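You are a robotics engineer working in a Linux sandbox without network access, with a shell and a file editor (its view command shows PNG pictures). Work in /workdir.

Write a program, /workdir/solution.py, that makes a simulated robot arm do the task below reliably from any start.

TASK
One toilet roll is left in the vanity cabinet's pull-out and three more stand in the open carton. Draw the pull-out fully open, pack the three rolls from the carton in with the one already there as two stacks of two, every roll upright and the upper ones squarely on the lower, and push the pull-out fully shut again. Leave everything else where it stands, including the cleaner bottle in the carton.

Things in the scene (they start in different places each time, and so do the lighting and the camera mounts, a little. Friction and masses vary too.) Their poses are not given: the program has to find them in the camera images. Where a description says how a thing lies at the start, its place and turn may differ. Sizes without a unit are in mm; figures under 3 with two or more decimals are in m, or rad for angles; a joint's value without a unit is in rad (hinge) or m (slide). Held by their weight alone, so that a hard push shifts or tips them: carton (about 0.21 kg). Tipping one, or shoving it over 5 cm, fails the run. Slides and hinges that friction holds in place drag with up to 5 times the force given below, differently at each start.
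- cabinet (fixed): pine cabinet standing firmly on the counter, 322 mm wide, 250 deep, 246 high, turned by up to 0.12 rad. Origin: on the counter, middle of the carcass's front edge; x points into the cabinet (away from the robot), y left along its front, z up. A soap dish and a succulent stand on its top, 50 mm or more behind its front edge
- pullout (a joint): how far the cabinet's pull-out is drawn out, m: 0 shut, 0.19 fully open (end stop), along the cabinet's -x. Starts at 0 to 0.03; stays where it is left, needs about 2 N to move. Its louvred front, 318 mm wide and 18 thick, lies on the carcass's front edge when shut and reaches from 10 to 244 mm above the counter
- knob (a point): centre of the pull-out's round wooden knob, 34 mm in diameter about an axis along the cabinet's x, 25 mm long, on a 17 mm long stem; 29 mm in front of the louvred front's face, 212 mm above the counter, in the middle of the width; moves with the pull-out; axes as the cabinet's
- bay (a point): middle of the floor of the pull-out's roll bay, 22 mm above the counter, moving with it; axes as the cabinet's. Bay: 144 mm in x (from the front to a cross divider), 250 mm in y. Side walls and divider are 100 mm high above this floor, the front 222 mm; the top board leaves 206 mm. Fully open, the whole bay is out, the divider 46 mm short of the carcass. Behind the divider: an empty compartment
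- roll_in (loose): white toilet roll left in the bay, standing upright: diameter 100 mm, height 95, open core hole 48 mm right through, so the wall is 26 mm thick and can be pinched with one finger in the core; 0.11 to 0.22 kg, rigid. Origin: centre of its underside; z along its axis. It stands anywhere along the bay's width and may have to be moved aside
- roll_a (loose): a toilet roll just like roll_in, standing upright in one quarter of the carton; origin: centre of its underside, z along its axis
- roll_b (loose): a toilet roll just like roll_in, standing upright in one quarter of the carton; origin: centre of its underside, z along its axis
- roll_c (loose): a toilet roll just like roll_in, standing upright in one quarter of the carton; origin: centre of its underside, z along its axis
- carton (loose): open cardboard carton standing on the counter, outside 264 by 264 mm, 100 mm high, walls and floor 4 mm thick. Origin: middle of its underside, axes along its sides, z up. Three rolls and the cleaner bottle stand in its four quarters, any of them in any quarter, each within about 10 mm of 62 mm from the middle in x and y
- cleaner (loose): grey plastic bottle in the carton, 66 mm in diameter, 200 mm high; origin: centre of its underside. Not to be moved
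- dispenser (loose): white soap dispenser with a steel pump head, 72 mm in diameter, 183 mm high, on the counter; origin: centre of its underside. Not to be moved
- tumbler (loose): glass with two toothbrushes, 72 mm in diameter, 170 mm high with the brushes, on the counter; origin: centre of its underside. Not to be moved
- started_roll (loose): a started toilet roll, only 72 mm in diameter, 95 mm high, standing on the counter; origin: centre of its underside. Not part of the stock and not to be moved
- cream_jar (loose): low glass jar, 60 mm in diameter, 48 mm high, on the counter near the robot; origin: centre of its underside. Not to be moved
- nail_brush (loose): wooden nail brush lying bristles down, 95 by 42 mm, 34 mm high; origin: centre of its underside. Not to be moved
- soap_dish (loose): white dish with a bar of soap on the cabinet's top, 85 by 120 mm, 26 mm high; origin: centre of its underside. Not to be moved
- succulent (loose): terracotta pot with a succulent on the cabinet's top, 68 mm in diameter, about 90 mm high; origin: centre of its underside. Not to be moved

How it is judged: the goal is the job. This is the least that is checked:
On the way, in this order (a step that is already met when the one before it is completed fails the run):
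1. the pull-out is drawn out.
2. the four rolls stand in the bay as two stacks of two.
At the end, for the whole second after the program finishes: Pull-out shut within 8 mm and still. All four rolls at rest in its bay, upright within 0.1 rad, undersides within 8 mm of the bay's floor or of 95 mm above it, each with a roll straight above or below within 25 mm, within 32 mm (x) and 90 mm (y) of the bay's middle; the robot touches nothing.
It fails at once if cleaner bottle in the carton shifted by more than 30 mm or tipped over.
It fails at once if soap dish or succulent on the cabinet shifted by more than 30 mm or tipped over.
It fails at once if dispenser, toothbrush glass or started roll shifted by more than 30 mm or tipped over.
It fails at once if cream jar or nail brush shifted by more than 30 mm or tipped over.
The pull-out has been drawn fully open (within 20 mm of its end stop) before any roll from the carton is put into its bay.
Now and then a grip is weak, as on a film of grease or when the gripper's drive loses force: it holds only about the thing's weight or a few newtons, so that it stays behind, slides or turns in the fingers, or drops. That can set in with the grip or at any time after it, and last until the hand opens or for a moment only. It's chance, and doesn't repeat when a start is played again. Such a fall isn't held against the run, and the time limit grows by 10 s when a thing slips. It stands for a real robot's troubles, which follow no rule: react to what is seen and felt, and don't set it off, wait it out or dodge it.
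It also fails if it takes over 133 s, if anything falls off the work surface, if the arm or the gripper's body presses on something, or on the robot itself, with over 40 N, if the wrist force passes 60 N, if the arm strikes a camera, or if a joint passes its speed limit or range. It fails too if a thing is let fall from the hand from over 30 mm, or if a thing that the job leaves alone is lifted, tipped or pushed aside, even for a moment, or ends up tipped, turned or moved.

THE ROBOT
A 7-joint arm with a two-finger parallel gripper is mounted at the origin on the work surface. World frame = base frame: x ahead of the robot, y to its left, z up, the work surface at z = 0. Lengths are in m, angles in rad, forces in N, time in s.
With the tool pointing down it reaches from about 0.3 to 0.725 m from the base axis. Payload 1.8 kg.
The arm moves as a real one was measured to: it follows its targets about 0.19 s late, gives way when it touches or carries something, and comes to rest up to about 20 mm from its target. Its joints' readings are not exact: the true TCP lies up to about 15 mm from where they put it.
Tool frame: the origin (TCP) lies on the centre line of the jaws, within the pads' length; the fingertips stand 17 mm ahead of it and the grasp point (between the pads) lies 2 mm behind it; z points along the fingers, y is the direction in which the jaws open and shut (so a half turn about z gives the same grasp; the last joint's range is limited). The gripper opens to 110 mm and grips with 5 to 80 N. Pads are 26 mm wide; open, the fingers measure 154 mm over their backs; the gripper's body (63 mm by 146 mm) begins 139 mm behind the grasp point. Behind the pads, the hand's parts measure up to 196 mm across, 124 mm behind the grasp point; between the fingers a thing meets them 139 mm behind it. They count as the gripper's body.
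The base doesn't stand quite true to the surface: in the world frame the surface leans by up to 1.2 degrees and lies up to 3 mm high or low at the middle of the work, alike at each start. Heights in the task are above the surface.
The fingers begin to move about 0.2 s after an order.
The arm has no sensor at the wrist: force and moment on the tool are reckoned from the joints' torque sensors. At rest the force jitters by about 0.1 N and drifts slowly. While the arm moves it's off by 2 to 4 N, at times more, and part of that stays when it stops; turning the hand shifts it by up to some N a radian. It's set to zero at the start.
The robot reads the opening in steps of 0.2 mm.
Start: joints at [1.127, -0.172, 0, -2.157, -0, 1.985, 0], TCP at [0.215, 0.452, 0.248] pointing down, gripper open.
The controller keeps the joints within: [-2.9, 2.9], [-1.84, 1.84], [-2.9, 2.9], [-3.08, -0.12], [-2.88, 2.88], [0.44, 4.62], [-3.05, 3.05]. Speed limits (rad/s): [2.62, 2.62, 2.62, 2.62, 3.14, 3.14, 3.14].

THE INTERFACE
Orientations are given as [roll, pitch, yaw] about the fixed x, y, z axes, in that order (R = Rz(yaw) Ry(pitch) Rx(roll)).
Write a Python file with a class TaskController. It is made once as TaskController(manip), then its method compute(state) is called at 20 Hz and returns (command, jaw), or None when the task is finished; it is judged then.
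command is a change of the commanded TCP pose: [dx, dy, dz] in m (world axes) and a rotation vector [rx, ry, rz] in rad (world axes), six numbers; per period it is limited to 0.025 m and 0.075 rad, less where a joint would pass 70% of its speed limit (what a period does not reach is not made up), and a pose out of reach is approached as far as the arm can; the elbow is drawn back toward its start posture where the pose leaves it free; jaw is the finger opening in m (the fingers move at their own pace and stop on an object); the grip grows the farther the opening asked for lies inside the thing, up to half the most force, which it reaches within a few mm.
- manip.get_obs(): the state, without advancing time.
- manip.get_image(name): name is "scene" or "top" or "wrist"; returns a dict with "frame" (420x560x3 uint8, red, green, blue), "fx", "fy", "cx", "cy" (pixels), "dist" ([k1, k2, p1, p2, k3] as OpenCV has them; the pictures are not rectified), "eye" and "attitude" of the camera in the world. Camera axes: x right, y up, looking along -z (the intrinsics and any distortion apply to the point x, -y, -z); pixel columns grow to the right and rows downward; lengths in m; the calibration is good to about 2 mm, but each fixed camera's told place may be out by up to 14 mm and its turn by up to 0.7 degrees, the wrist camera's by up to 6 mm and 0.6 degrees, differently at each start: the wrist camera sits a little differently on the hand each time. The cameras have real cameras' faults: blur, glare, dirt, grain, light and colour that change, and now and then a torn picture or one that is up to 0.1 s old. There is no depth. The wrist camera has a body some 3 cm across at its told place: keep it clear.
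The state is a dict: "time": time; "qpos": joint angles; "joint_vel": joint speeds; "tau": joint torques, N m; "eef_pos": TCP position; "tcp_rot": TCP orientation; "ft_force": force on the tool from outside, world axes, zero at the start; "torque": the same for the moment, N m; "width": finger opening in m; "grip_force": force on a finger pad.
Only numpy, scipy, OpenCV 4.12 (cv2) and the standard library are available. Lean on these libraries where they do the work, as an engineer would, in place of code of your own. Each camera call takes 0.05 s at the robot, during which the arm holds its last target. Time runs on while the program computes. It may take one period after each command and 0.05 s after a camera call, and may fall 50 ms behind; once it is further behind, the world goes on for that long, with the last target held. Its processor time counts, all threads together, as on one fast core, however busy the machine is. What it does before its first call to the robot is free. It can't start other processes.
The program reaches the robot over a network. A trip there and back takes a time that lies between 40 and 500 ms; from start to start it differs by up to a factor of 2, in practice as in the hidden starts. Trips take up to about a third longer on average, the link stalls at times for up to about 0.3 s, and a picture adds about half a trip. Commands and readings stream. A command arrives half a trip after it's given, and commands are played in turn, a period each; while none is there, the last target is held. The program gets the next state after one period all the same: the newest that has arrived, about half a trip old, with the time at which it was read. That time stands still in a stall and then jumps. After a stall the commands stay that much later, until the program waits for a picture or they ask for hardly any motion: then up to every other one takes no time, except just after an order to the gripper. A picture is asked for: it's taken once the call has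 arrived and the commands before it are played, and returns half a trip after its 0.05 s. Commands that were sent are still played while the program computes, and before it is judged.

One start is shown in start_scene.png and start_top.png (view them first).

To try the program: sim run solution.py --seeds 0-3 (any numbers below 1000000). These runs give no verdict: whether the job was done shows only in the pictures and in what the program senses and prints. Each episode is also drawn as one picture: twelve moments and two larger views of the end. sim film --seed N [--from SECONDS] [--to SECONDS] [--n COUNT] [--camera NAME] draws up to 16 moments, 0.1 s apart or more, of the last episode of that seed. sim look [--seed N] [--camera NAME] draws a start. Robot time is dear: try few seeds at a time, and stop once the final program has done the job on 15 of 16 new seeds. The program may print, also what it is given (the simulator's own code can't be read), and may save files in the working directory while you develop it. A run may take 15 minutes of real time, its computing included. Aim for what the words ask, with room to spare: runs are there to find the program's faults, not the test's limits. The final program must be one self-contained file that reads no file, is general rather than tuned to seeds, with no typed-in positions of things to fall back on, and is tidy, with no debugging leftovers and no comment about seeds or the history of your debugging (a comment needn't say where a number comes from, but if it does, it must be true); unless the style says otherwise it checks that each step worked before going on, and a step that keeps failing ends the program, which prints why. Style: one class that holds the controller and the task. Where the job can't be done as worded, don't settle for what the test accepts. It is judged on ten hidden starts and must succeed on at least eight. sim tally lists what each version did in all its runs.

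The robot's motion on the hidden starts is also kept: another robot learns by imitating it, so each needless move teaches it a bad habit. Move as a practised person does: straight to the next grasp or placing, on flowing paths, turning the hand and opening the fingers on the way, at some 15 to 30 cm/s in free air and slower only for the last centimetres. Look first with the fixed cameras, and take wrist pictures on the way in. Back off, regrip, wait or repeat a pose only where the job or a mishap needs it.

View /workdir/start_scene.png

View /workdir/start_top.png

```bash
cd /workdir; ls -la; sim --help; sim run --help; sim look --help; sim film --help; nproc; python3 -c "import cv2,scipy,numpy;print(cv2.__version__,scipy.__version__,numpy.__version__)"; pip list 2>/dev/null
```

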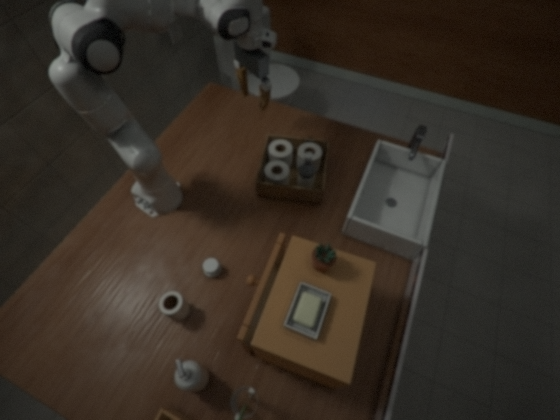

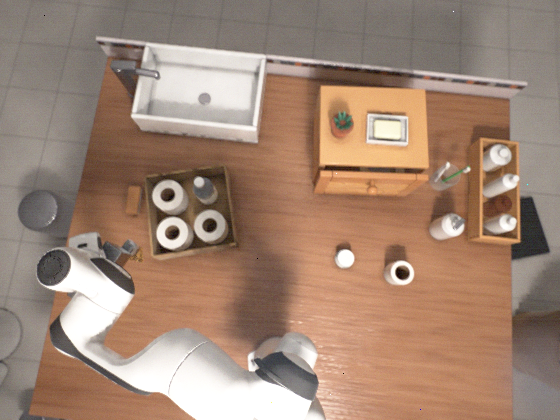

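```text
total 664
drwxr-xr-x  3 agent agent   4096 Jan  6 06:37 .
drwxr-xr-x 23 root  root    4096 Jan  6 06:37 ..
drwxr-xr-x  2 agent agent   4096 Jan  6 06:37 pics
-rw-r--r--  1 agent agent 269695 Jan  1  1970 start_scene.png
-rw-r--r--  1 agent agent 393690 Jan  1  1970 start_top.png
usage: sim [-h] {run,look,film,tally} ...

positional arguments:
  {run,look,film,tally}

options:
  -h, --help            show this help message and exit
usage: sim run [-h] [--seeds SEEDS] [--film] program

positional arguments:
  program

options:
  -h, --help     show this help message and exit
  --seeds SEEDS
  --film
usage: sim look [-h] [--seed SEED] [--camera CAMERA]

options:
  -h, --help       show this help message and exit
  --seed SEED
  --camera CAMERA
usage: sim film [-h] [--seed SEED] [--from START] [--to STOP] [--n N]
                [--camera CAMERA]

options:
  -h, --help       show this help message and exit
  --seed SEED
  --from START
  --to STOP
  --n N
  --camera CAMERA
4
4.12.0 1.16.1 2.3.5
```

```bash
cd /workdir; mkdir -p data; cat > probe.py <<'E'
import numpy as np, pickle, time, os
class TaskController:
    def __init__(s, m):
        s.m=m; s.n=0
    def compute(s, st):
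        out={'st':st}
        print(st)
        for n in ['top','scene','wrist','top','scene']:
            im=s.m.get_image(n); out.setdefault(n,[]).append(im)
            print(n,{k:v for k,v in im.items() if k!='frame'}, s.m.get_obs()['time'])
        k=len(os.listdir('/workdir/data'))
        pickle.dump(out,open(f'/workdir/data/p{time.time():.3f}_{os.getpid()}.pk','wb'))
        return None
E
sim run probe.py --seeds 0-1; ls data pics
```

```text
seed 0: ran (4.53 s)
  peaks (forces smoothed over 0.04 s; joint_speed as a share of its limit): {'wrist_N': 0.04, 'joint_speed': 0.0}
  printed:
    {'time': 0.0, 'qpos': array([ 1.12698614e+00, -1.69960128e-01, -4.44699606e-06, -2.16362039e+00,
           -2.06528101e-07,  1.98481367e+00,  2.58808948e-05]), 'joint_vel': array([-0.00199667, -0.00101955, -0.00189604, -0.00044923,  0.0007662 ,
            0.00295488,  0.00060653]), 'tau': array([  0.19964353, -28.06288547,   0.10032246,  26.21290795,
             0.77986687,   2.9455401 ,   0.06566629]), 'eef_pos': array([0.21338842, 0.44881461, 0.24398534]), 'tcp_rot': array([-3.14159232,  0.00884659,  1.12695596]), 'ft_force': array([0., 0., 0.]), 'torque': array([-0.0014155 , -0.0009156 , -0.00212914]), 'grip_force': 0.0, 'width': 0.11042400000000001}
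    top {'fx': 428.39124999999996, 'fy': 428.39124999999996, 'cx': 276.79625000000004, 'cy': 189.97875, 'dist': array([0., 0., 0., 0., 0.]), 'eye': array([0.2206154 , 0.0375582 , 1.45304175]), 'attitude': array([ 2.18793969e-01, -5.09366098e-04, -1.59916853e+00])} 0.4583
    scene {'fx': 305.5733333333334, 'fy': 305.5733333333334, 'cx': 277.6333333333333, 'cy': 214.47, 'dist': array([0., 0., 0., 0., 0.]), 'eye': array([ 0.72236984, -0.47029943,  1.07816292]), 'attitude': array([ 0.55075386, -0.00316115,  0.43040222])} 1.075
    wrist {'fx': 426.6966666666667, 'fy': 426.6966666666667, 'cx': 283.4433333333333, 'cy': 207.4466666666667, 'dist': array([0., 0., 0., 0., 0.]), 'eye': array([0.26508431, 0.51269144, 0.44855116]), 'attitude': array([-2.45386103e-01, -9.55846441e-05, -4.43670227e-01])} 1.7333
    top {'fx': 428.39124999999996, 'fy': 428.39124999999996, 'cx': 276.79625000000004, 'cy': 189.97875, 'dist': array([0., 0., 0., 0., 0.]), 'eye': array([0.2206154 , 0.0375582 , 1.45304175]), 'attitude': array([ 2.18793969e-01, -5.09366098e-04, -1.59916853e+00])} 2.4
    scene {'fx': 305.5733333333334, 'fy': 305.5733333333334, 'cx': 277.6333333333333, 'cy': 214.47, 'dist': array([0., 0., 0., 0., 0.]), 'eye': array([ 0.72236984, -0.47029943,  1.07816292]), 'attitude': array([ 0.55075386, -0.00316115,  0.43040222])} 3.0333
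seed 1: ran (4.35 s)
  peaks (forces smoothed over 0.04 s; joint_speed as a share of its limit): {'wrist_N': 0.04, 'joint_speed': 0.0}
  printed:
    {'time': 0.0, 'qpos': array([ 1.12700272e+00, -1.69944934e-01, -2.75677892e-05, -2.16363690e+00,
            4.47681631e-06,  1.98485753e+00, -6.88857411e-06]), 'joint_vel': array([-0.00171404, -0.00030177,  0.00179139,  0.00122278,  0.00100881,
            0.00148782,  0.00116024]), 'tau': array([  0.20170978, -28.04751067,   0.10771369,  26.23120993,
             0.79356255,   2.95144511,   0.06542557]), 'eef_pos': array([0.2133925 , 0.44881973, 0.24397377]), 'tcp_rot': array([-3.14158385,  0.00883444,  1.12698067]), 'ft_force': array([0., 0., 0.]), 'torque': array([ 0.00210105, -0.00480711,  0.00142223]), 'grip_force': 0.0, 'width': 0.11042400000000001}
    top {'fx': 428.39124999999996, 'fy': 428.39124999999996, 'cx': 276.79625000000004, 'cy': 189.97875, 'dist': array([0., 0., 0., 0., 0.]), 'eye': array([0.19222026, 0.05088624, 1.46815691]), 'attitude': array([ 0.22489707,  0.01039886, -1.60782771])} 0.4167
    scene {'fx': 305.5733333333334, 'fy': 305.5733333333334, 'cx': 277.6333333333333, 'cy': 214.47, 'dist': array([0., 0., 0., 0., 0.]), 'eye': array([ 0.72934174, -0.49179114,  1.03380896]), 'attitude': array([ 0.58670213, -0.01167865,  0.42505498])} 1.0417
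    wrist {'fx': 426.6966666666667, 'fy': 426.6966666666667, 'cx': 283.4433333333333, 'cy': 207.4466666666667, 'dist': array([0., 0., 0., 0., 0.]), 'eye': array([0.26508917, 0.51268844, 0.44854679]), 'attitude': array([-2.45386364e-01, -9.57166721e-05, -4.43670002e-01])} 1.65
    top {'fx': 428.39124999999996, 'fy': 428.39124999999996, 'cx': 276.79625000000004, 'cy': 189.97875, 'dist': array([0., 0., 0., 0., 0.]), 'eye': array([0.19222026, 0.05088624, 1.46815691]), 'attitude': array([ 0.22489707,  0.01039886, -1.60782771])} 2.2583
    scene {'fx': 305.5733333333334, 'fy': 305.5733333333334, 'cx': 277.6333333333333, 'cy': 214.47, 'dist': array([0., 0., 0., 0., 0.]), 'eye': array([ 0.72934174, -0.49179114,  1.03380896]), 'attitude': array([ 0.58670213, -0.01167865,  0.42505498])} 2.8583
2 run
data:
p1799217487.090_867.pk
p1799217487.147_868.pk

pics:
```

```bash
cd /workdir; cat > dump.py <<'E'
import pickle,glob,cv2,numpy as np
for i,f in enumerate(sorted(glob.glob('data/p*.pk'))):
    d=pickle.load(open(f,'rb'))
    for n in ['top','scene','wrist']:
        cv2.imwrite(f'pics/p{i}_{n}.png',cv2.resize(d[n][0]['frame'][:,:,::-1],None,fx=2,fy=2,interpolation=cv2.INTER_CUBIC))
E
python3 dump.py; for s in 2 3 4 5; do sim look --seed $s --camera top; done; ls . pics
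```

View /workdir/pics/p0_top.png

View /workdir/pics/p0_scene.png

View /workdir/pics/p0_wrist.png

View /workdir/pics/p1_top.png

```text
picture: /workdir/pics/look_1.png
picture: /workdir/pics/look_2.png
picture: /workdir/pics/look_3.png
picture: /workdir/pics/look_4.png
.:
data
dump.py
pics
probe.py
start_scene.png
start_top.png

pics:
look_1.png
look_2.png
look_3.png
look_4.png
p0_scene.png
p0_top.png
p0_wrist.png
p1_scene.png
p1_top.png
p1_wrist.png
```

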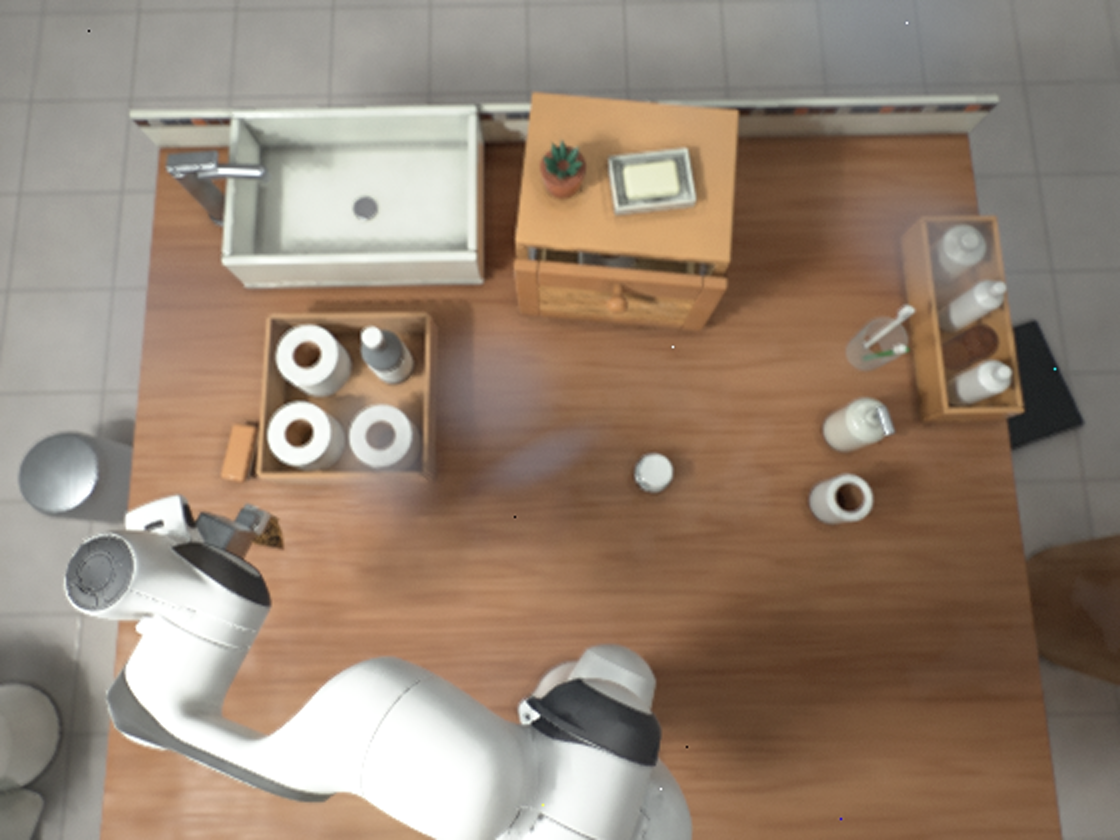

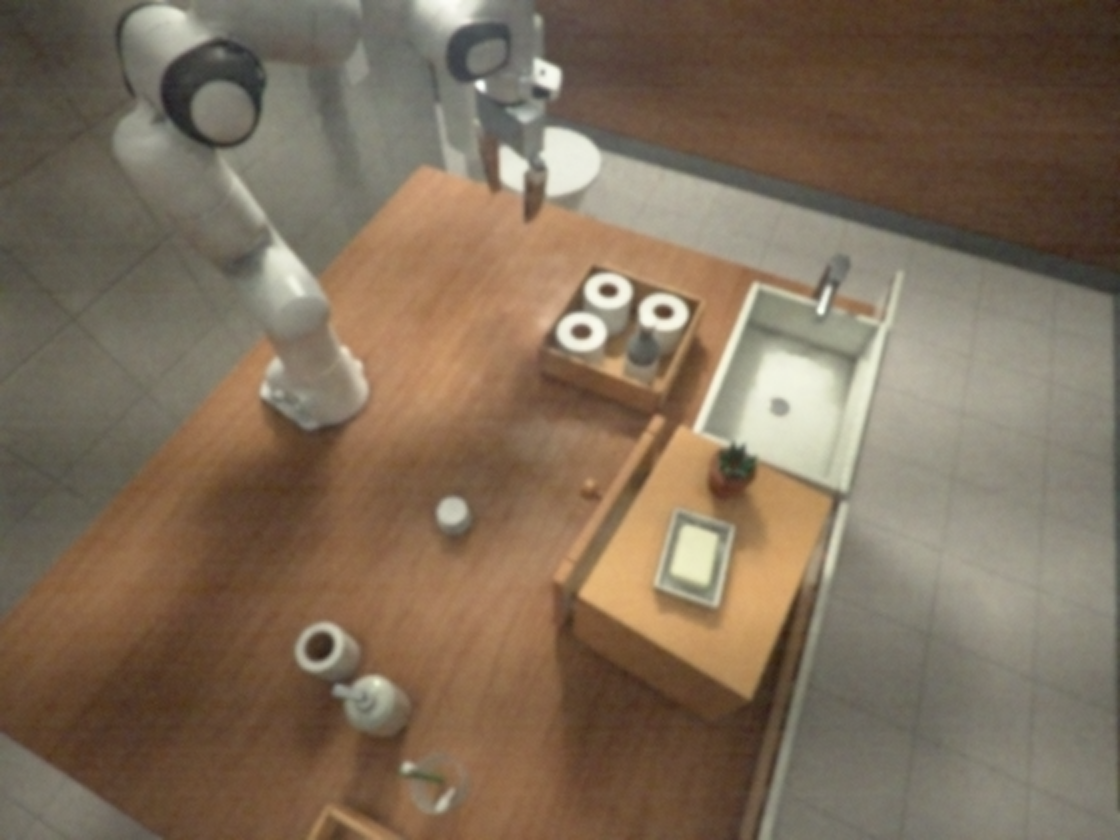

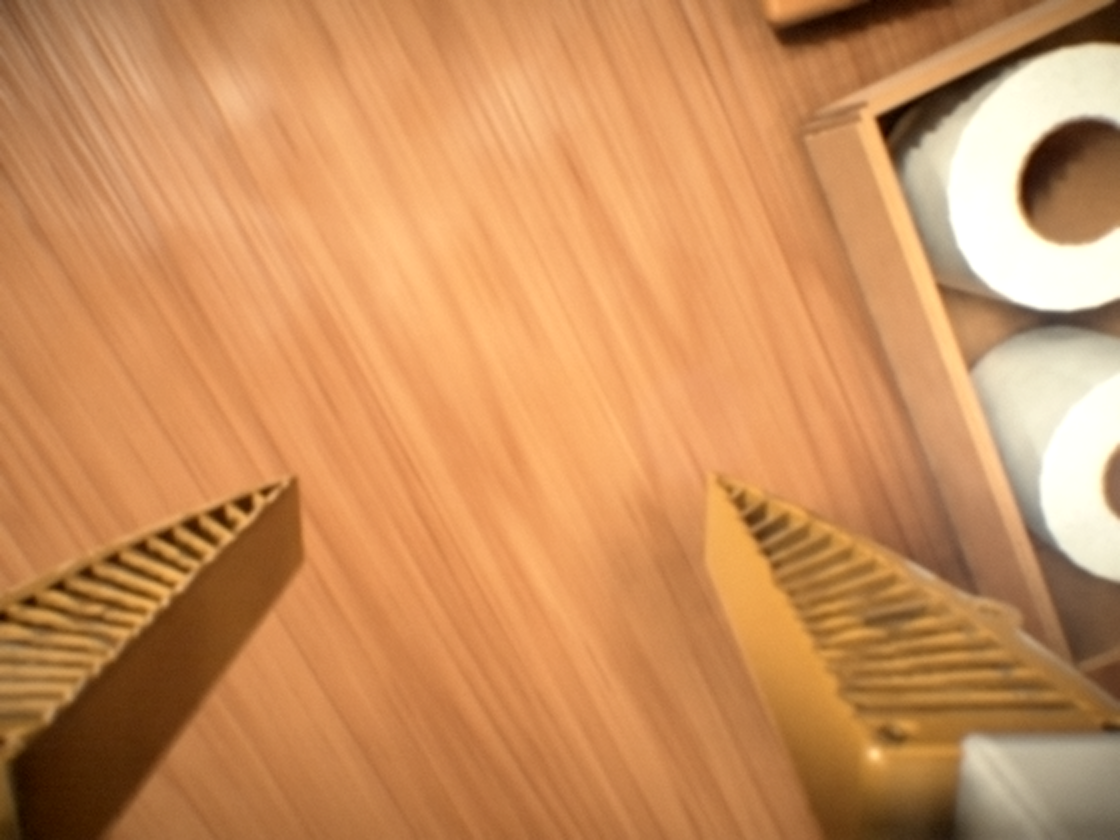

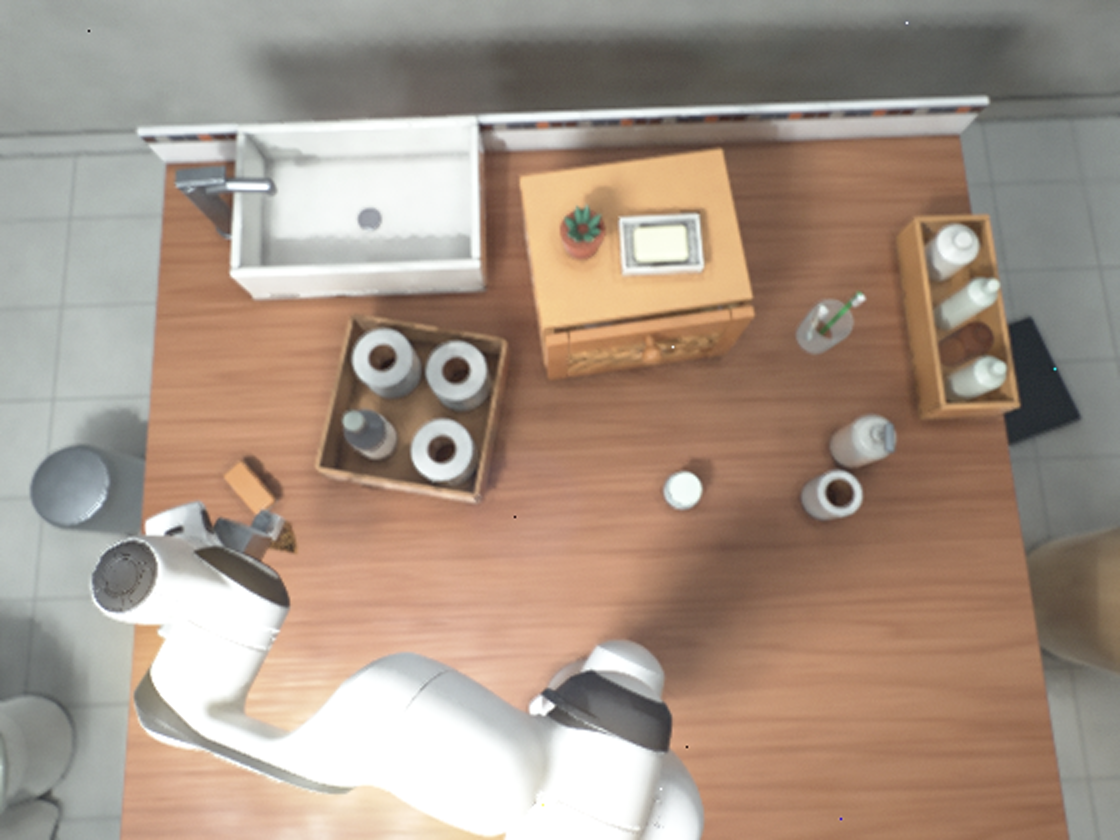

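```bash
cd /workdir; for s in 6 7 8 9 10 11 12 13; do sim look --seed $s --camera top >/dev/null; done; python3 -c "
import cv2,numpy as np
ims=[cv2.imread(f'pics/look_{i}.png') for i in range(1,13)]
print(ims[0].shape)
ims=[cv2.resize(i,(560,420)) for i in ims]
cv2.imwrite('pics/m.png',np.vstack([np.hstack(ims[i:i+3]) for i in range(0,12,3)]))"
```

View /workdir/pics/m.png

```text
(420, 560, 3)
```

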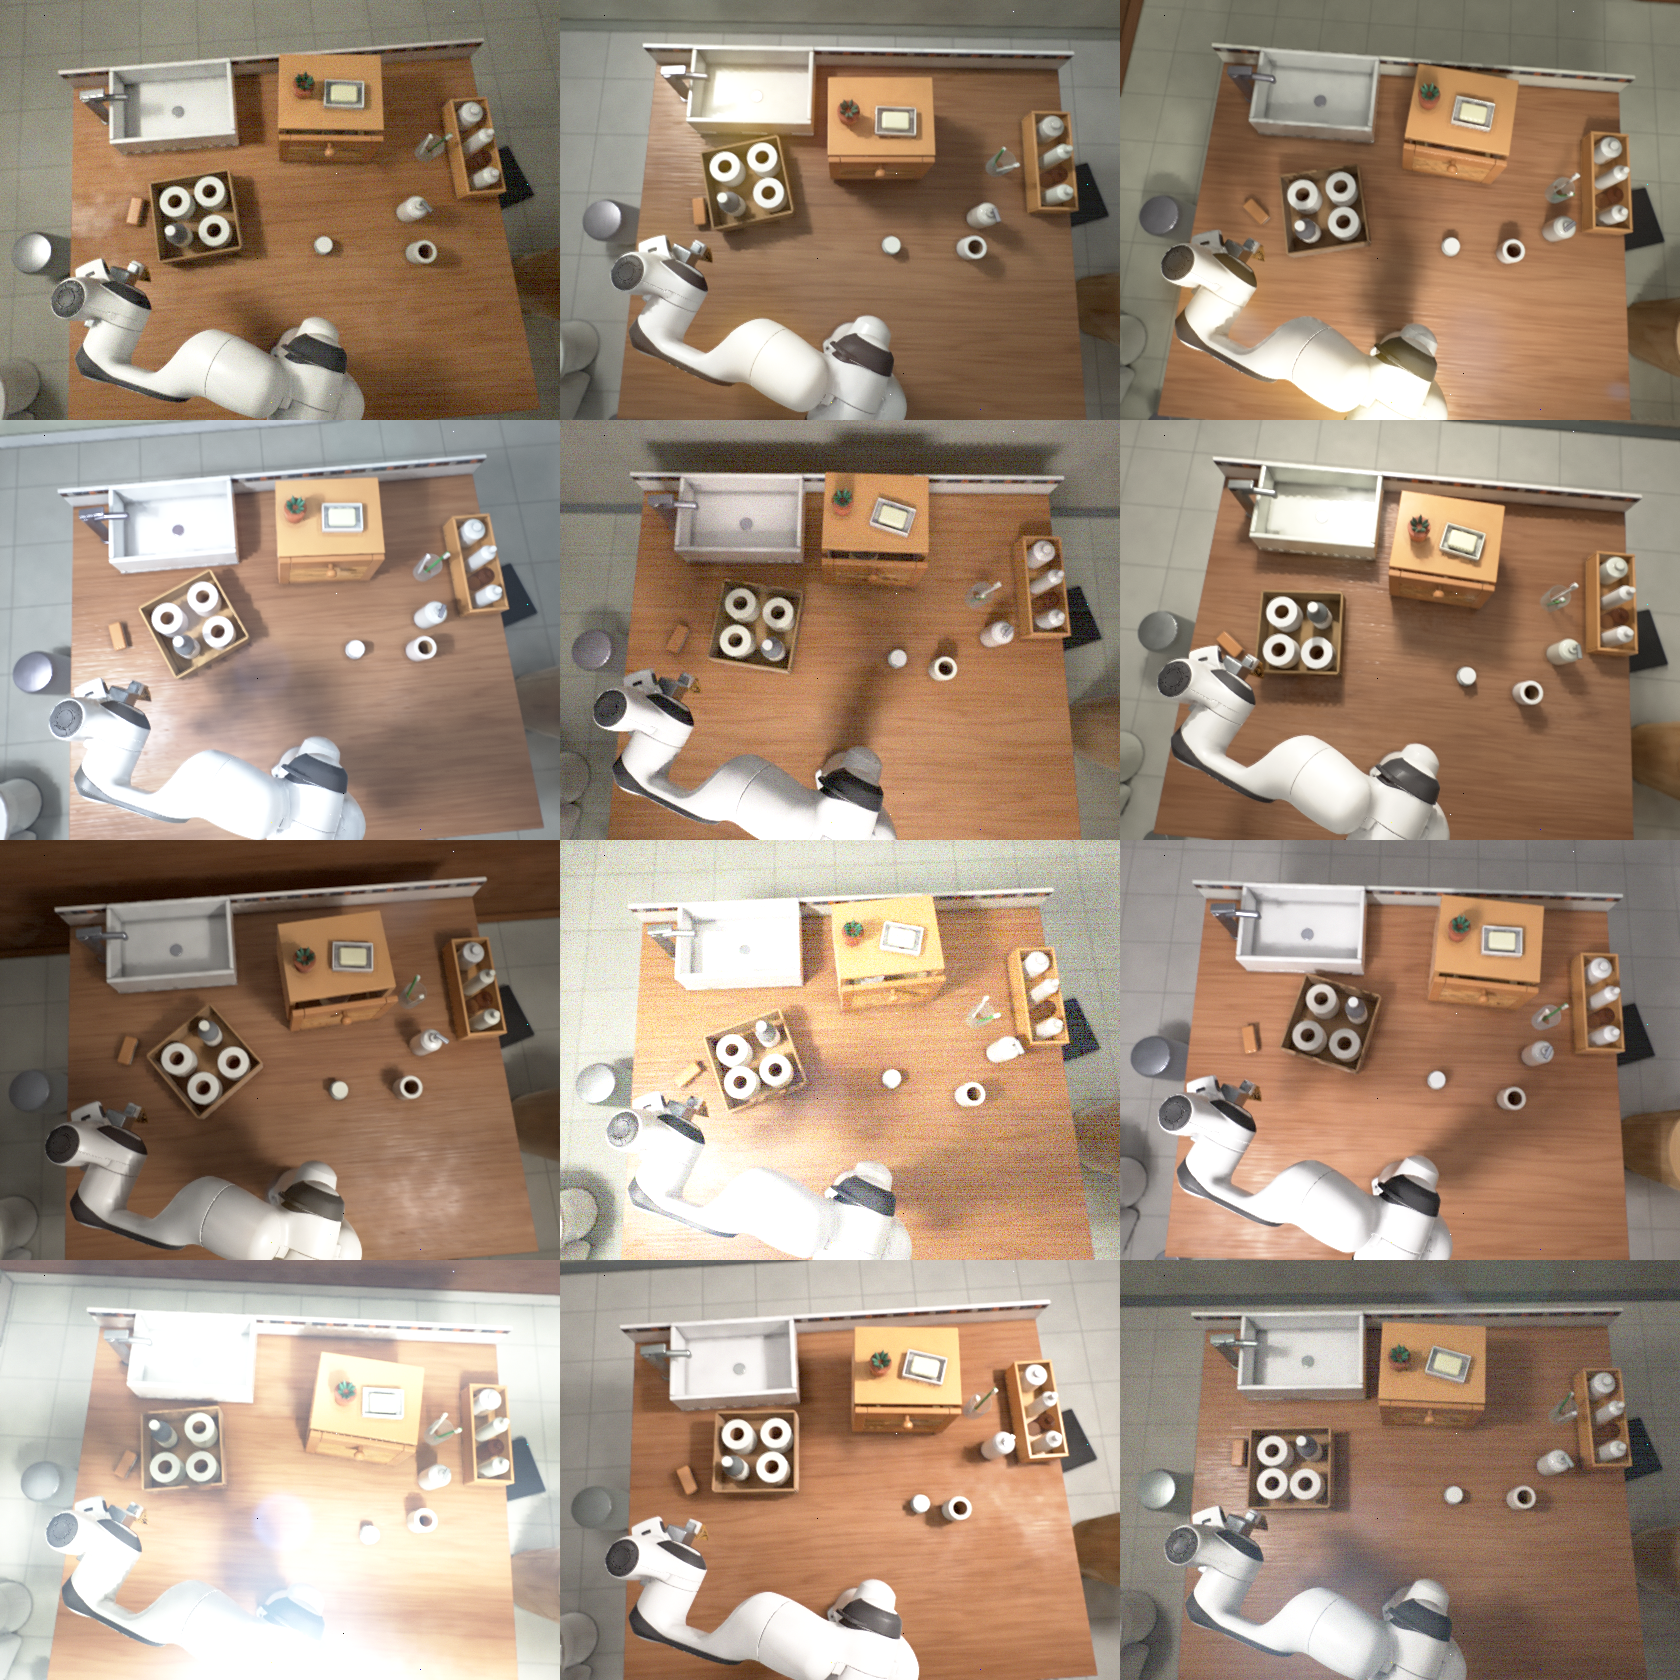

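```bash
cd /workdir; cat > probe.py <<'E'
import numpy as np, pickle, time, os
class TaskController:
    def __init__(s, m):
        s.m=m
    def compute(s, st):
        out={'st':st}
        for n in ['top','scene','wrist']:
            out[n]=[s.m.get_image(n)]
        print(s.m.get_obs()['time'], out['top'][0]['eye'])
        pickle.dump(out,open(f'/workdir/data/p{time.time():.3f}_{os.getpid()}.pk','wb'))
        return None
E
sim run probe.py --seeds 4-13 | grep -v peaks; python3 -c "
import pickle,glob,cv2,numpy as np
D=[pickle.load(open(f,'rb')) for f in sorted(glob.glob('data/p*.pk'))]
for n in ['wrist','scene']:
  ims=[d[n][0]['frame'][:,:,::-1] for d in D]
  cv2.imwrite(f'pics/m_{n}.png',np.vstack([np.hstack(ims[i:i+3]) for i in range(0,12,3)]))"
```

View /workdir/pics/m_wrist.png

View /workdir/pics/m_scene.png

```text
seed 4: ran (3.28 s)
  printed:
    1.775 [0.19642557 0.03738891 1.46580779]
seed 5: ran (2.64 s)
  printed:
    1.2083 [0.20822272 0.05947927 1.45684826]
seed 6: ran (3.16 s)
  printed:
    1.675 [0.23150253 0.03555396 1.4651574 ]
seed 7: ran (3.04 s)
  printed:
    1.55 [0.18940976 0.03774911 1.45301414]
seed 8: ran (2.8 s)
  printed:
    1.3583 [0.22749127 0.05292396 1.47147644]
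seed 9: ran (2.55 s)
  printed:
    1.1333 [0.21263762 0.05239201 1.47627703]
seed 10: ran (3.27 s)
  printed:
    1.7667 [0.23467662 0.03600761 1.47862576]
seed 11: ran (3.13 s)
  printed:
    1.6417 [0.19976988 0.04033625 1.48142521]
seed 12: ran (2.5 s)
  printed:
    1.0833 [0.21158038 0.05800298 1.46057255]
seed 13: ran (2.53 s)
  printed:
    1.1167 [0.23211741 0.04825487 1.4806486 ]
10 run
```

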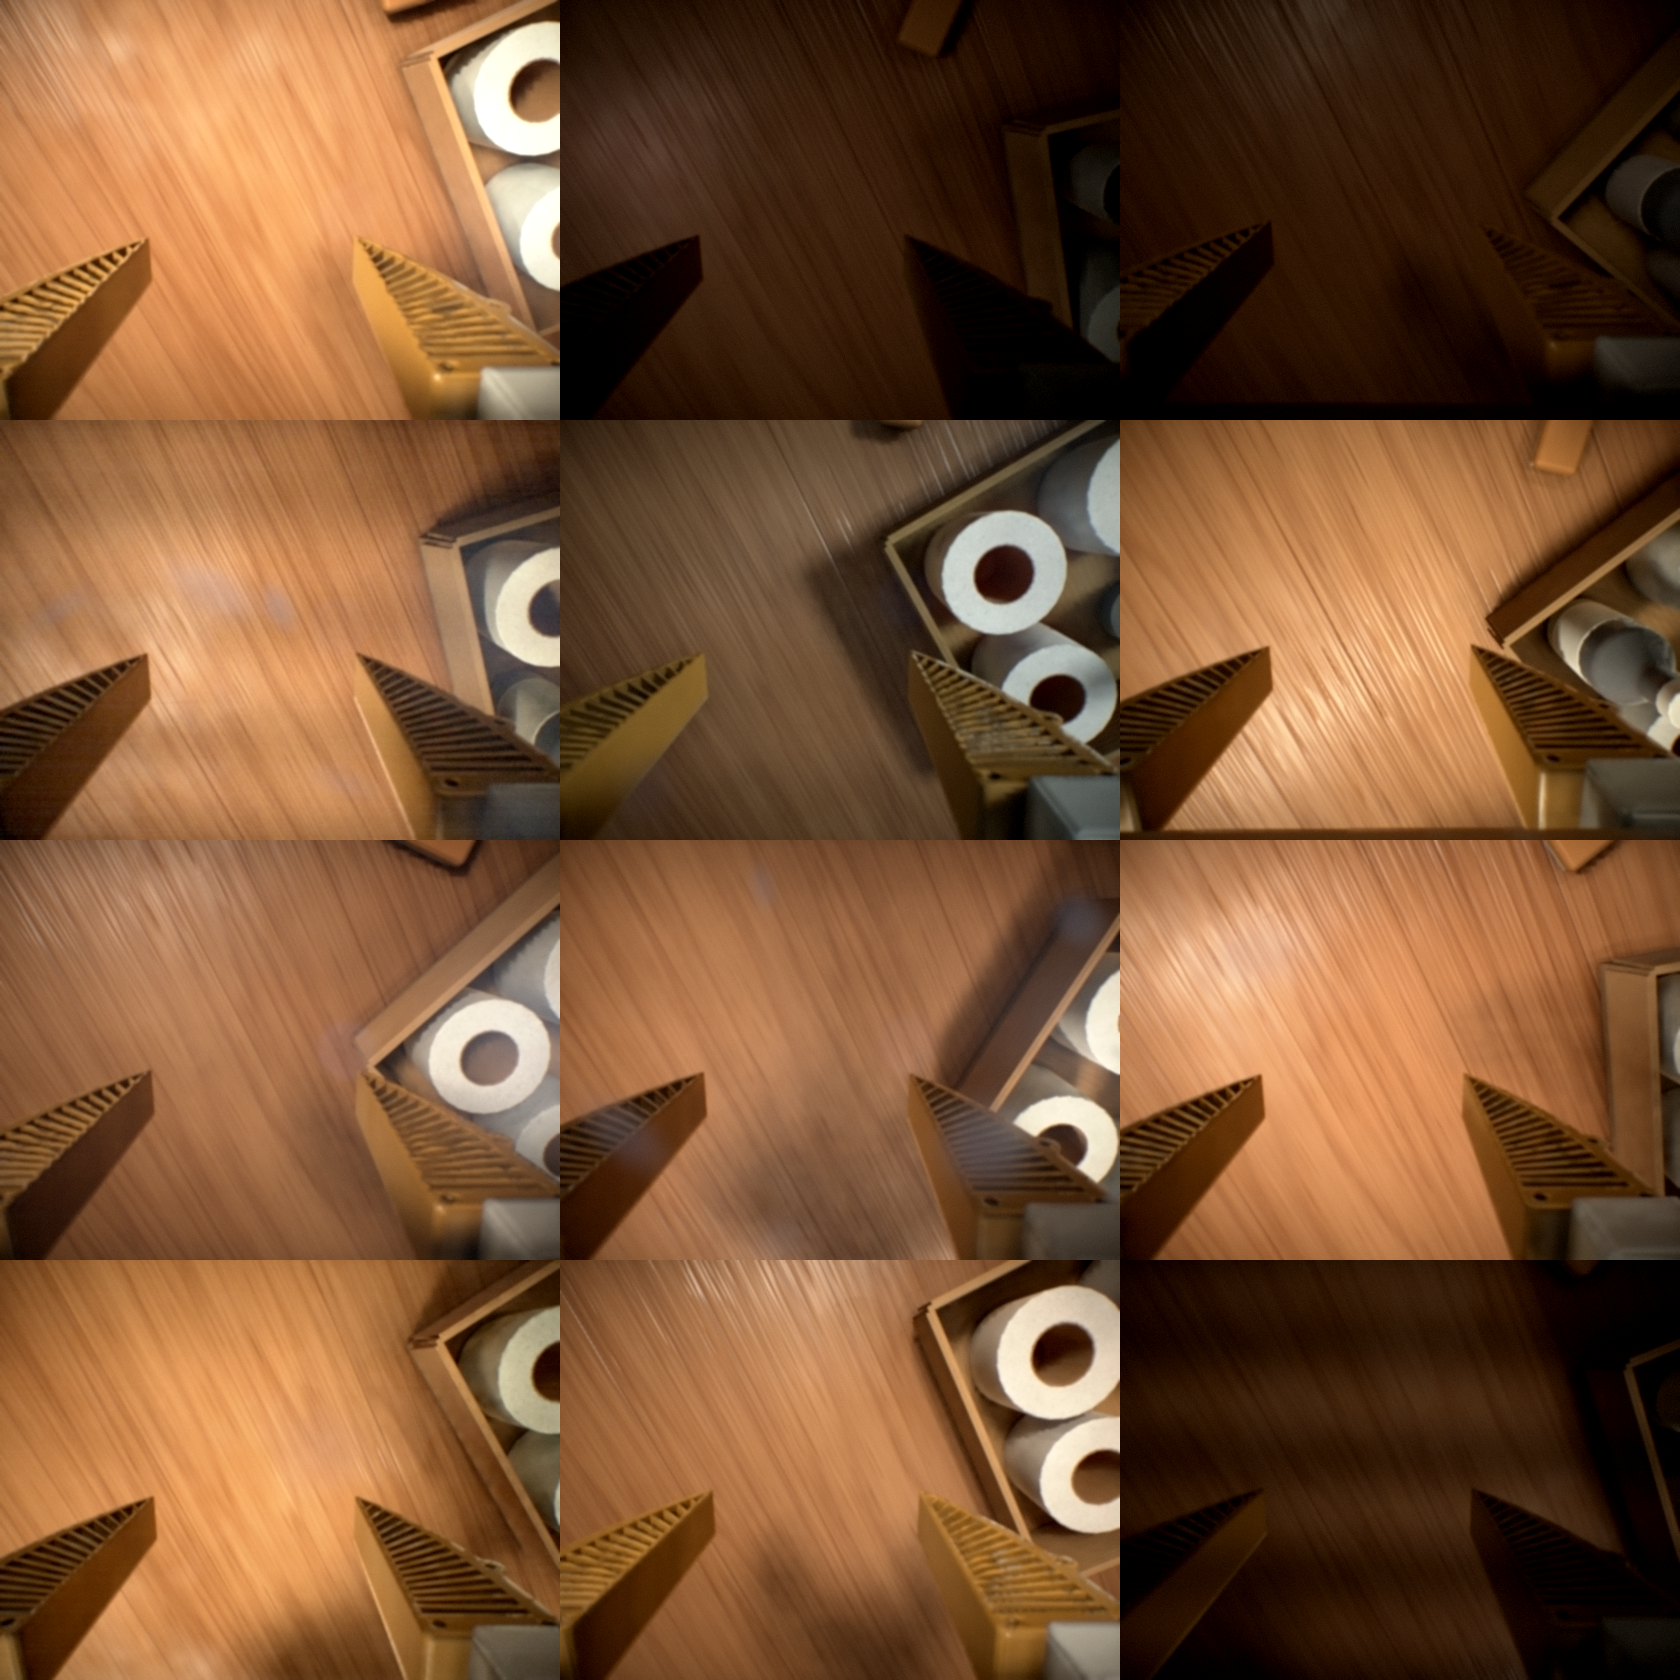

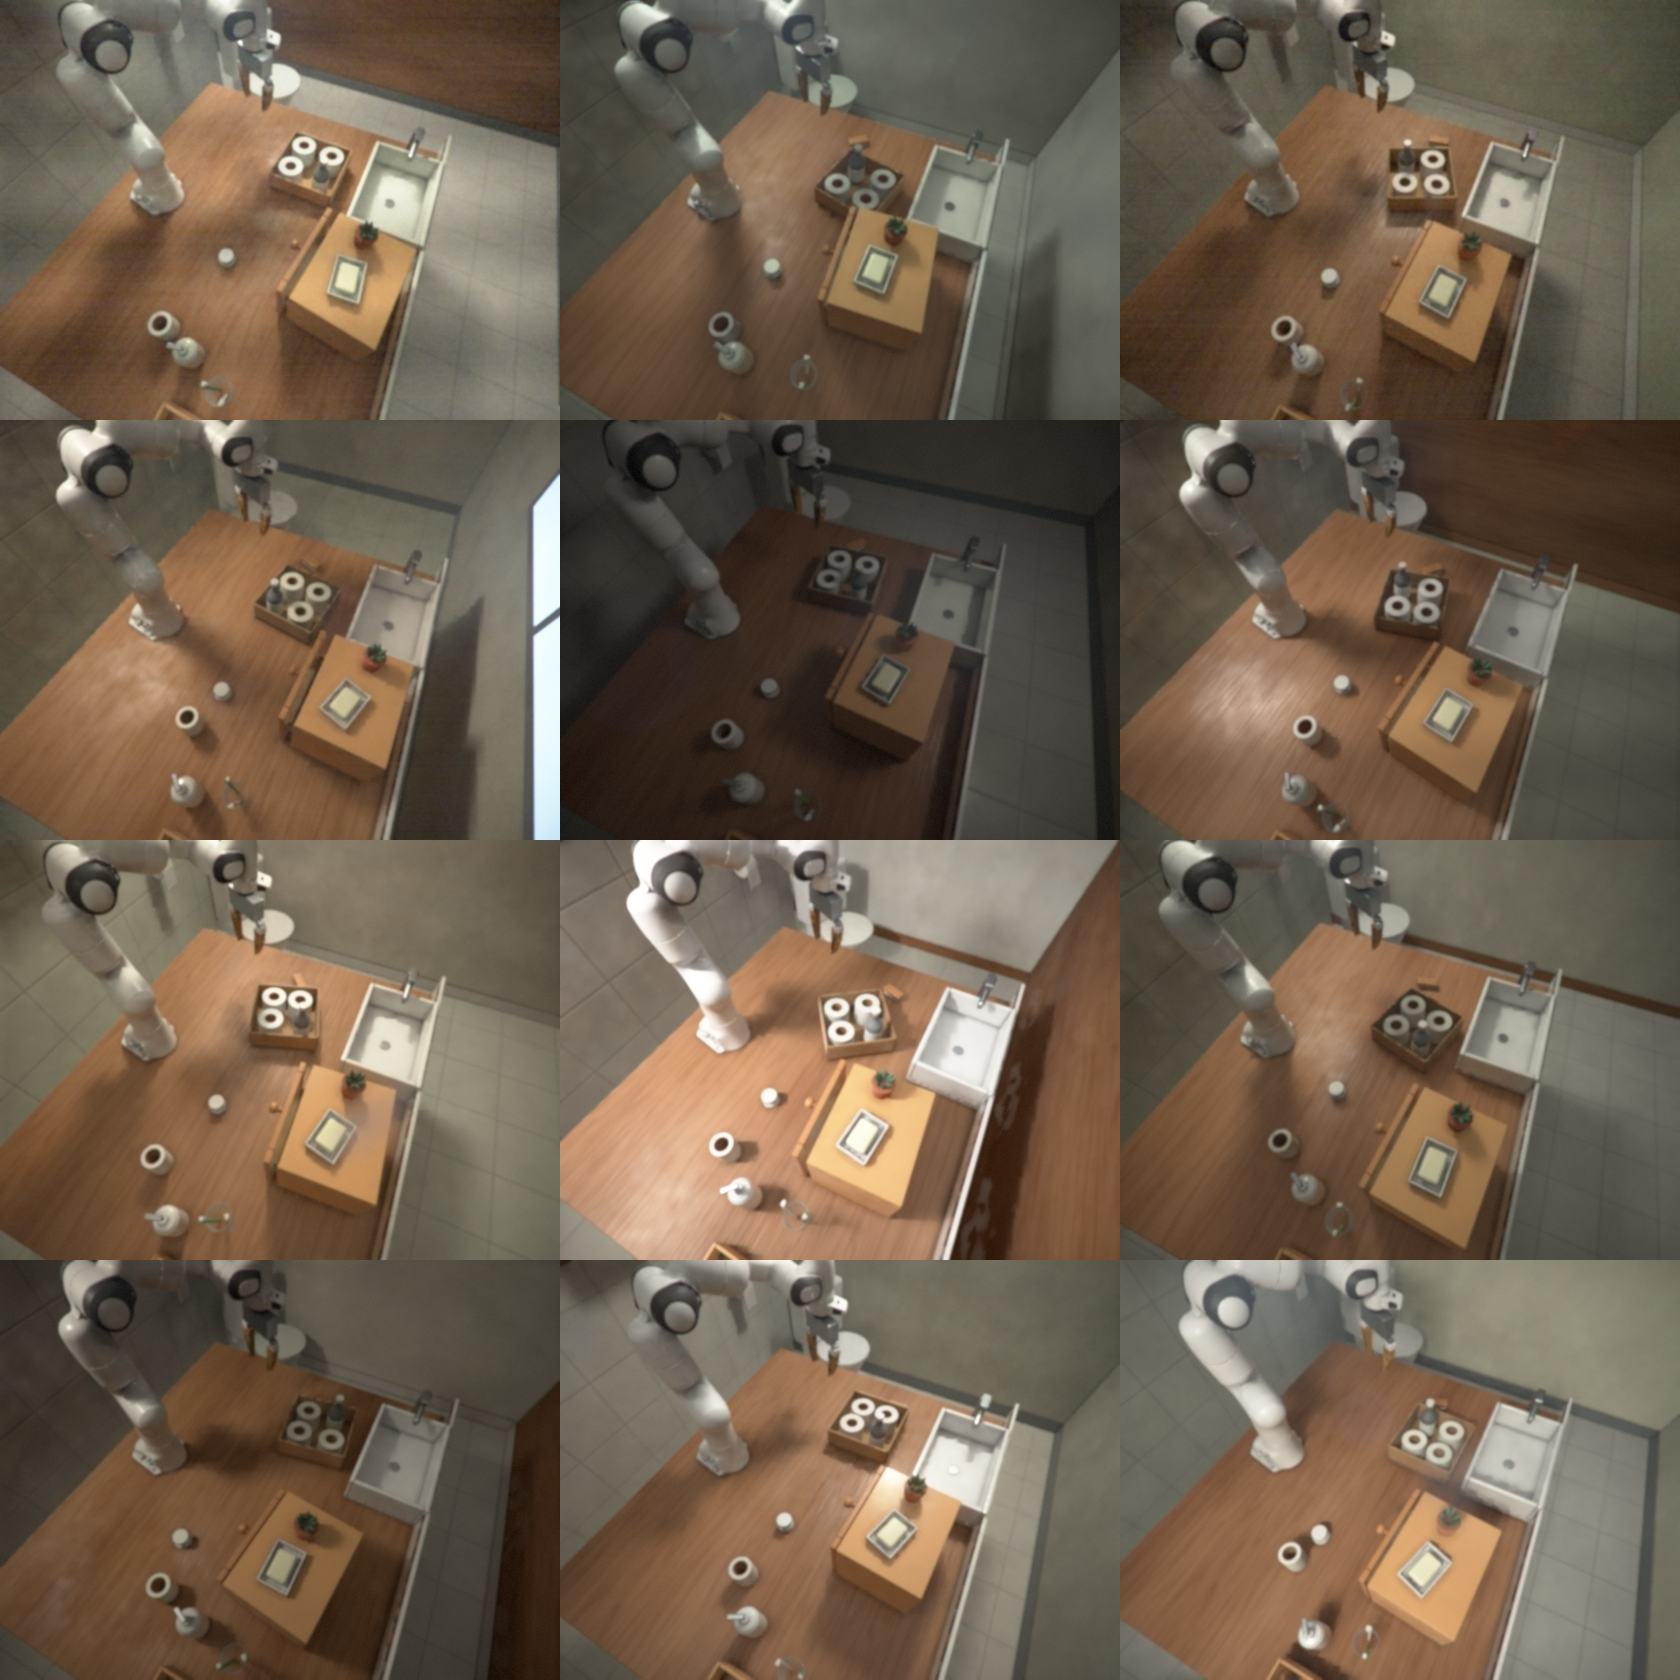

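```bash
cd /workdir; cat > v0.py <<'E'
import numpy as np, cv2
from scipy.spatial.transform import Rotation as Rot
def cam(im):
    R=Rot.from_euler('xyz',im['attitude']).as_matrix()@np.diag([1,-1,-1])
    K=np.array([[im['fx'],0,im['cx']],[0,im['fy'],im['cy']],[0,0,1]])
    return K,R,np.array(im['eye'])
def prep(im):
    f=cv2.medianBlur(im['frame'],3).astype(np.float32)
    f=cv2.GaussianBlur(f,(0,0),0.8)
    return np.sqrt(f+4)
def rect(im,img,org,yaw,z,n,res):
    K,R,e=cam(im); c,s=np.cos(yaw),np.sin(yaw)
    A=np.array([[c,s,0],[-s,c,0]]).T*res
    o=np.r_[org,z]-A@((np.array(n)-1)/2)
    H=K@R.T@np.c_[A,o-e]
    return cv2.warpPerspective(img,H,tuple(n),flags=cv2.INTER_LINEAR|cv2.WARP_INVERSE_MAP,borderMode=cv2.BORDER_REPLICATE)
def cabinet(im):
    img=prep(im);best=(0,);res=.002;org=np.array([.7,-.1]);n=(300,340)
    for yaw in np.arange(-.15,.151,.015):
        r=rect(im,img,org,yaw,.246,n,res)
        gx=cv2.Sobel(r,cv2.CV_32F,1,0);gy=cv2.Sobel(r,cv2.CV_32F,0,1)
        ex=np.sqrt(np.linalg.norm(cv2.blur(gx,(1,21)),axis=2));ey=np.sqrt(np.linalg.norm(cv2.blur(gy,(21,1)),axis=2))
        ex=cv2.blur(ex,(1,141));ey=cv2.blur(ey,(105,1))
        S=(np.roll(ex,62,1)*np.roll(ex,-62,1)*np.roll(ey,80,0)*np.roll(ey,-80,0))[81:-81,63:-63]
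        _,v,_,l=cv2.minMaxLoc(S)
        if v>best[0]:
            p=(np.array(l)+[63-62,81]-(np.array(n)-1)/2)*res;c,s=np.cos(yaw),np.sin(yaw)
            best=(v,org+[c*p[0]-s*p[1],s*p[0]+c*p[1]],yaw)
    return best
def rings(im,z=.099):
    img=prep(im).min(axis=2);res=.002;org=np.array([.45,.1]);n=(300,600)
    r=rect(im,img,org,0,z,n,res)
    g=np.hypot(*np.mgrid[-28:29,-28:29])*res
    t=cv2.GaussianBlur(((g>.024)&(g<.05)).astype(np.float32),(0,0),1)
    S=cv2.matchTemplate(r,t,cv2.TM_CCOEFF_NORMED)
    out=[]
    for k in range(5):
        _,v,_,l=cv2.minMaxLoc(S);cv2.circle(S,l,40,0,-1)
        out.append((round(v,2),np.round(org+(np.array(l)+28-(np.array(n)-1)/2)*res,3).tolist()))
    return out
if __name__=='__main__':
    import pickle,glob,time
    for f in sorted(glob.glob('data/p*.pk')):
        d=pickle.load(open(f,'rb'))
        for n in ['top','scene']:
            t=time.time();print(n,np.round(np.hstack(cabinet(d[n][0])),3),rings(d[n][0]),round(time.time()-t,2))
E
python3 v0.py
```

```text
top [57.415  0.682 -0.076 -0.135] [(0.95, [0.441, 0.309]), (0.92, [0.447, 0.437]), (0.89, [0.575, 0.429]), (0.67, [0.319, -0.423]), (0.52, [0.521, 0.115])] 0.15
scene [32.513  0.671 -0.078 -0.105] [(0.88, [0.423, 0.319]), (0.87, [0.559, 0.441]), (0.87, [0.429, 0.449]), (0.68, [0.307, -0.429]), (0.43, [0.569, -0.137])] 0.14
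top [ 1.08579e+02  5.69000e-01 -8.90000e-02  1.05000e-01] [(0.95, [0.399, 0.239]), (0.93, [0.529, 0.215]), (0.92, [0.555, 0.337]), (0.6, [0.303, -0.387]), (0.57, [0.437, 0.353])] 0.14
scene [37.776  0.59  -0.113  0.105] [(0.91, [0.575, 0.311]), (0.91, [0.419, 0.215]), (0.83, [0.549, 0.191]), (0.52, [0.619, -0.429]), (0.49, [0.329, -0.419])] 0.14
top [50.112  0.63  -0.142 -0.075] [(0.9, [0.575, 0.269]), (0.88, [0.517, 0.387]), (0.88, [0.457, 0.227]), (0.65, [0.339, -0.417]), (0.49, [0.235, -0.271])] 0.13
scene [37.107  0.635 -0.148 -0.045] [(0.91, [0.575, 0.263]), (0.89, [0.455, 0.219]), (0.89, [0.513, 0.379]), (0.64, [0.349, -0.439]), (0.45, [0.671, 0.043])] 0.14
top [ 4.2418e+01  6.7300e-01 -8.4000e-02 -3.0000e-02] [(0.9, [0.417, 0.351]), (0.86, [0.509, 0.219]), (0.85, [0.539, 0.343]), (0.63, [0.333, -0.319]), (0.46, [0.269, 0.643])] 0.14
scene [ 2.8998e+01  6.8100e-01 -7.7000e-02 -1.5000e-02] [(0.89, [0.545, 0.353]), (0.87, [0.515, 0.229]), (0.85, [0.423, 0.359]), (0.63, [0.347, -0.315]), (0.46, [0.227, 0.083])] 0.14
top [ 9.5503e+01  6.0900e-01 -6.9000e-02 -6.0000e-02] [(0.91, [0.353, 0.415]), (0.91, [0.477, 0.427]), (0.89, [0.357, 0.295]), (0.65, [0.301, -0.385]), (0.58, [0.293, 0.643])] 0.14
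scene [19.92   0.597 -0.063 -0.075] [(0.86, [0.473, 0.437]), (0.8, [0.349, 0.427]), (0.8, [0.349, 0.307]), (0.63, [0.291, -0.379]), (0.51, [0.629, 0.163])] 0.13
top [70.8    0.627 -0.115 -0.105] [(0.92, [0.395, 0.219]), (0.89, [0.511, 0.241]), (0.87, [0.475, 0.361]), (0.61, [0.341, -0.329]), (0.48, [0.617, -0.115])] 0.15
scene [27.163  0.631 -0.121 -0.09 ] [(0.87, [0.389, 0.217]), (0.85, [0.469, 0.361]), (0.82, [0.505, 0.241]), (0.6, [0.343, -0.341]), (0.41, [0.671, 0.079])] 0.14
top [13.562  0.671 -0.137  0.06 ] [(0.85, [0.413, 0.245]), (0.82, [0.377, 0.357]), (0.81, [0.485, 0.385]), (0.69, [0.307, -0.379]), (0.45, [0.557, -0.443])] 0.15
scene [35.548  0.651 -0.133  0.075] [(0.87, [0.461, 0.393]), (0.85, [0.355, 0.363]), (0.83, [0.393, 0.251]), (0.67, [0.295, -0.385]), (0.5, [0.551, 0.025])] 0.14
top [43.971  0.578 -0.188  0.06 ] [(0.91, [0.423, 0.163]), (0.89, [0.349, 0.263]), (0.85, [0.451, 0.343]), (0.61, [0.295, -0.397]), (0.55, [0.283, 0.631])] 0.14
scene [36.758  0.592 -0.184  0.06 ] [(0.85, [0.441, 0.157]), (0.85, [0.369, 0.253]), (0.77, [0.469, 0.331]), (0.6, [0.315, -0.395]), (0.44, [0.593, 0.013])] 0.14
top [50.592  0.637 -0.232 -0.09 ] [(0.92, [0.445, 0.203]), (0.91, [0.593, 0.287]), (0.91, [0.469, 0.323]), (0.63, [0.281, -0.345]), (0.42, [0.279, 0.643])] 0.14
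scene [28.045  0.647 -0.227 -0.09 ] [(0.89, [0.455, 0.213]), (0.88, [0.479, 0.335]), (0.77, [0.605, 0.299]), (0.65, [0.293, -0.345]), (0.45, [0.693, -0.047])] 0.15
top [24.003  0.527 -0.203 -0.105] [(0.92, [0.427, 0.415]), (0.92, [0.437, 0.299]), (0.85, [0.567, 0.315]), (0.66, [0.297, -0.431]), (0.5, [0.271, 0.643])] 0.15
scene [36.351  0.534 -0.214 -0.105] [(0.89, [0.435, 0.401]), (0.89, [0.573, 0.301]), (0.88, [0.445, 0.285]), (0.64, [0.309, -0.443]), (0.47, [0.219, 0.251])] 0.14
top [39.502  0.65  -0.054 -0.06 ] [(0.94, [0.421, 0.459]), (0.94, [0.419, 0.351]), (0.94, [0.531, 0.465]), (0.67, [0.369, -0.349]), (0.47, [0.545, 0.339])] 0.14
scene [46.943  0.627 -0.065 -0.06 ] [(0.87, [0.403, 0.335]), (0.85, [0.407, 0.441]), (0.85, [0.513, 0.447]), (0.66, [0.353, -0.367]), (0.49, [0.659, 0.147])] 0.14
top [57.339  0.608 -0.179 -0.09 ] [(0.9, [0.473, 0.253]), (0.9, [0.585, 0.237]), (0.86, [0.591, 0.361]), (0.62, [0.301, -0.333]), (0.53, [0.289, 0.643])] 0.14
scene [34.133  0.616 -0.195 -0.075] [(0.91, [0.595, 0.215]), (0.87, [0.599, 0.339]), (0.86, [0.483, 0.229]), (0.61, [0.315, -0.359]), (0.46, [0.231, 0.337])] 0.14
```

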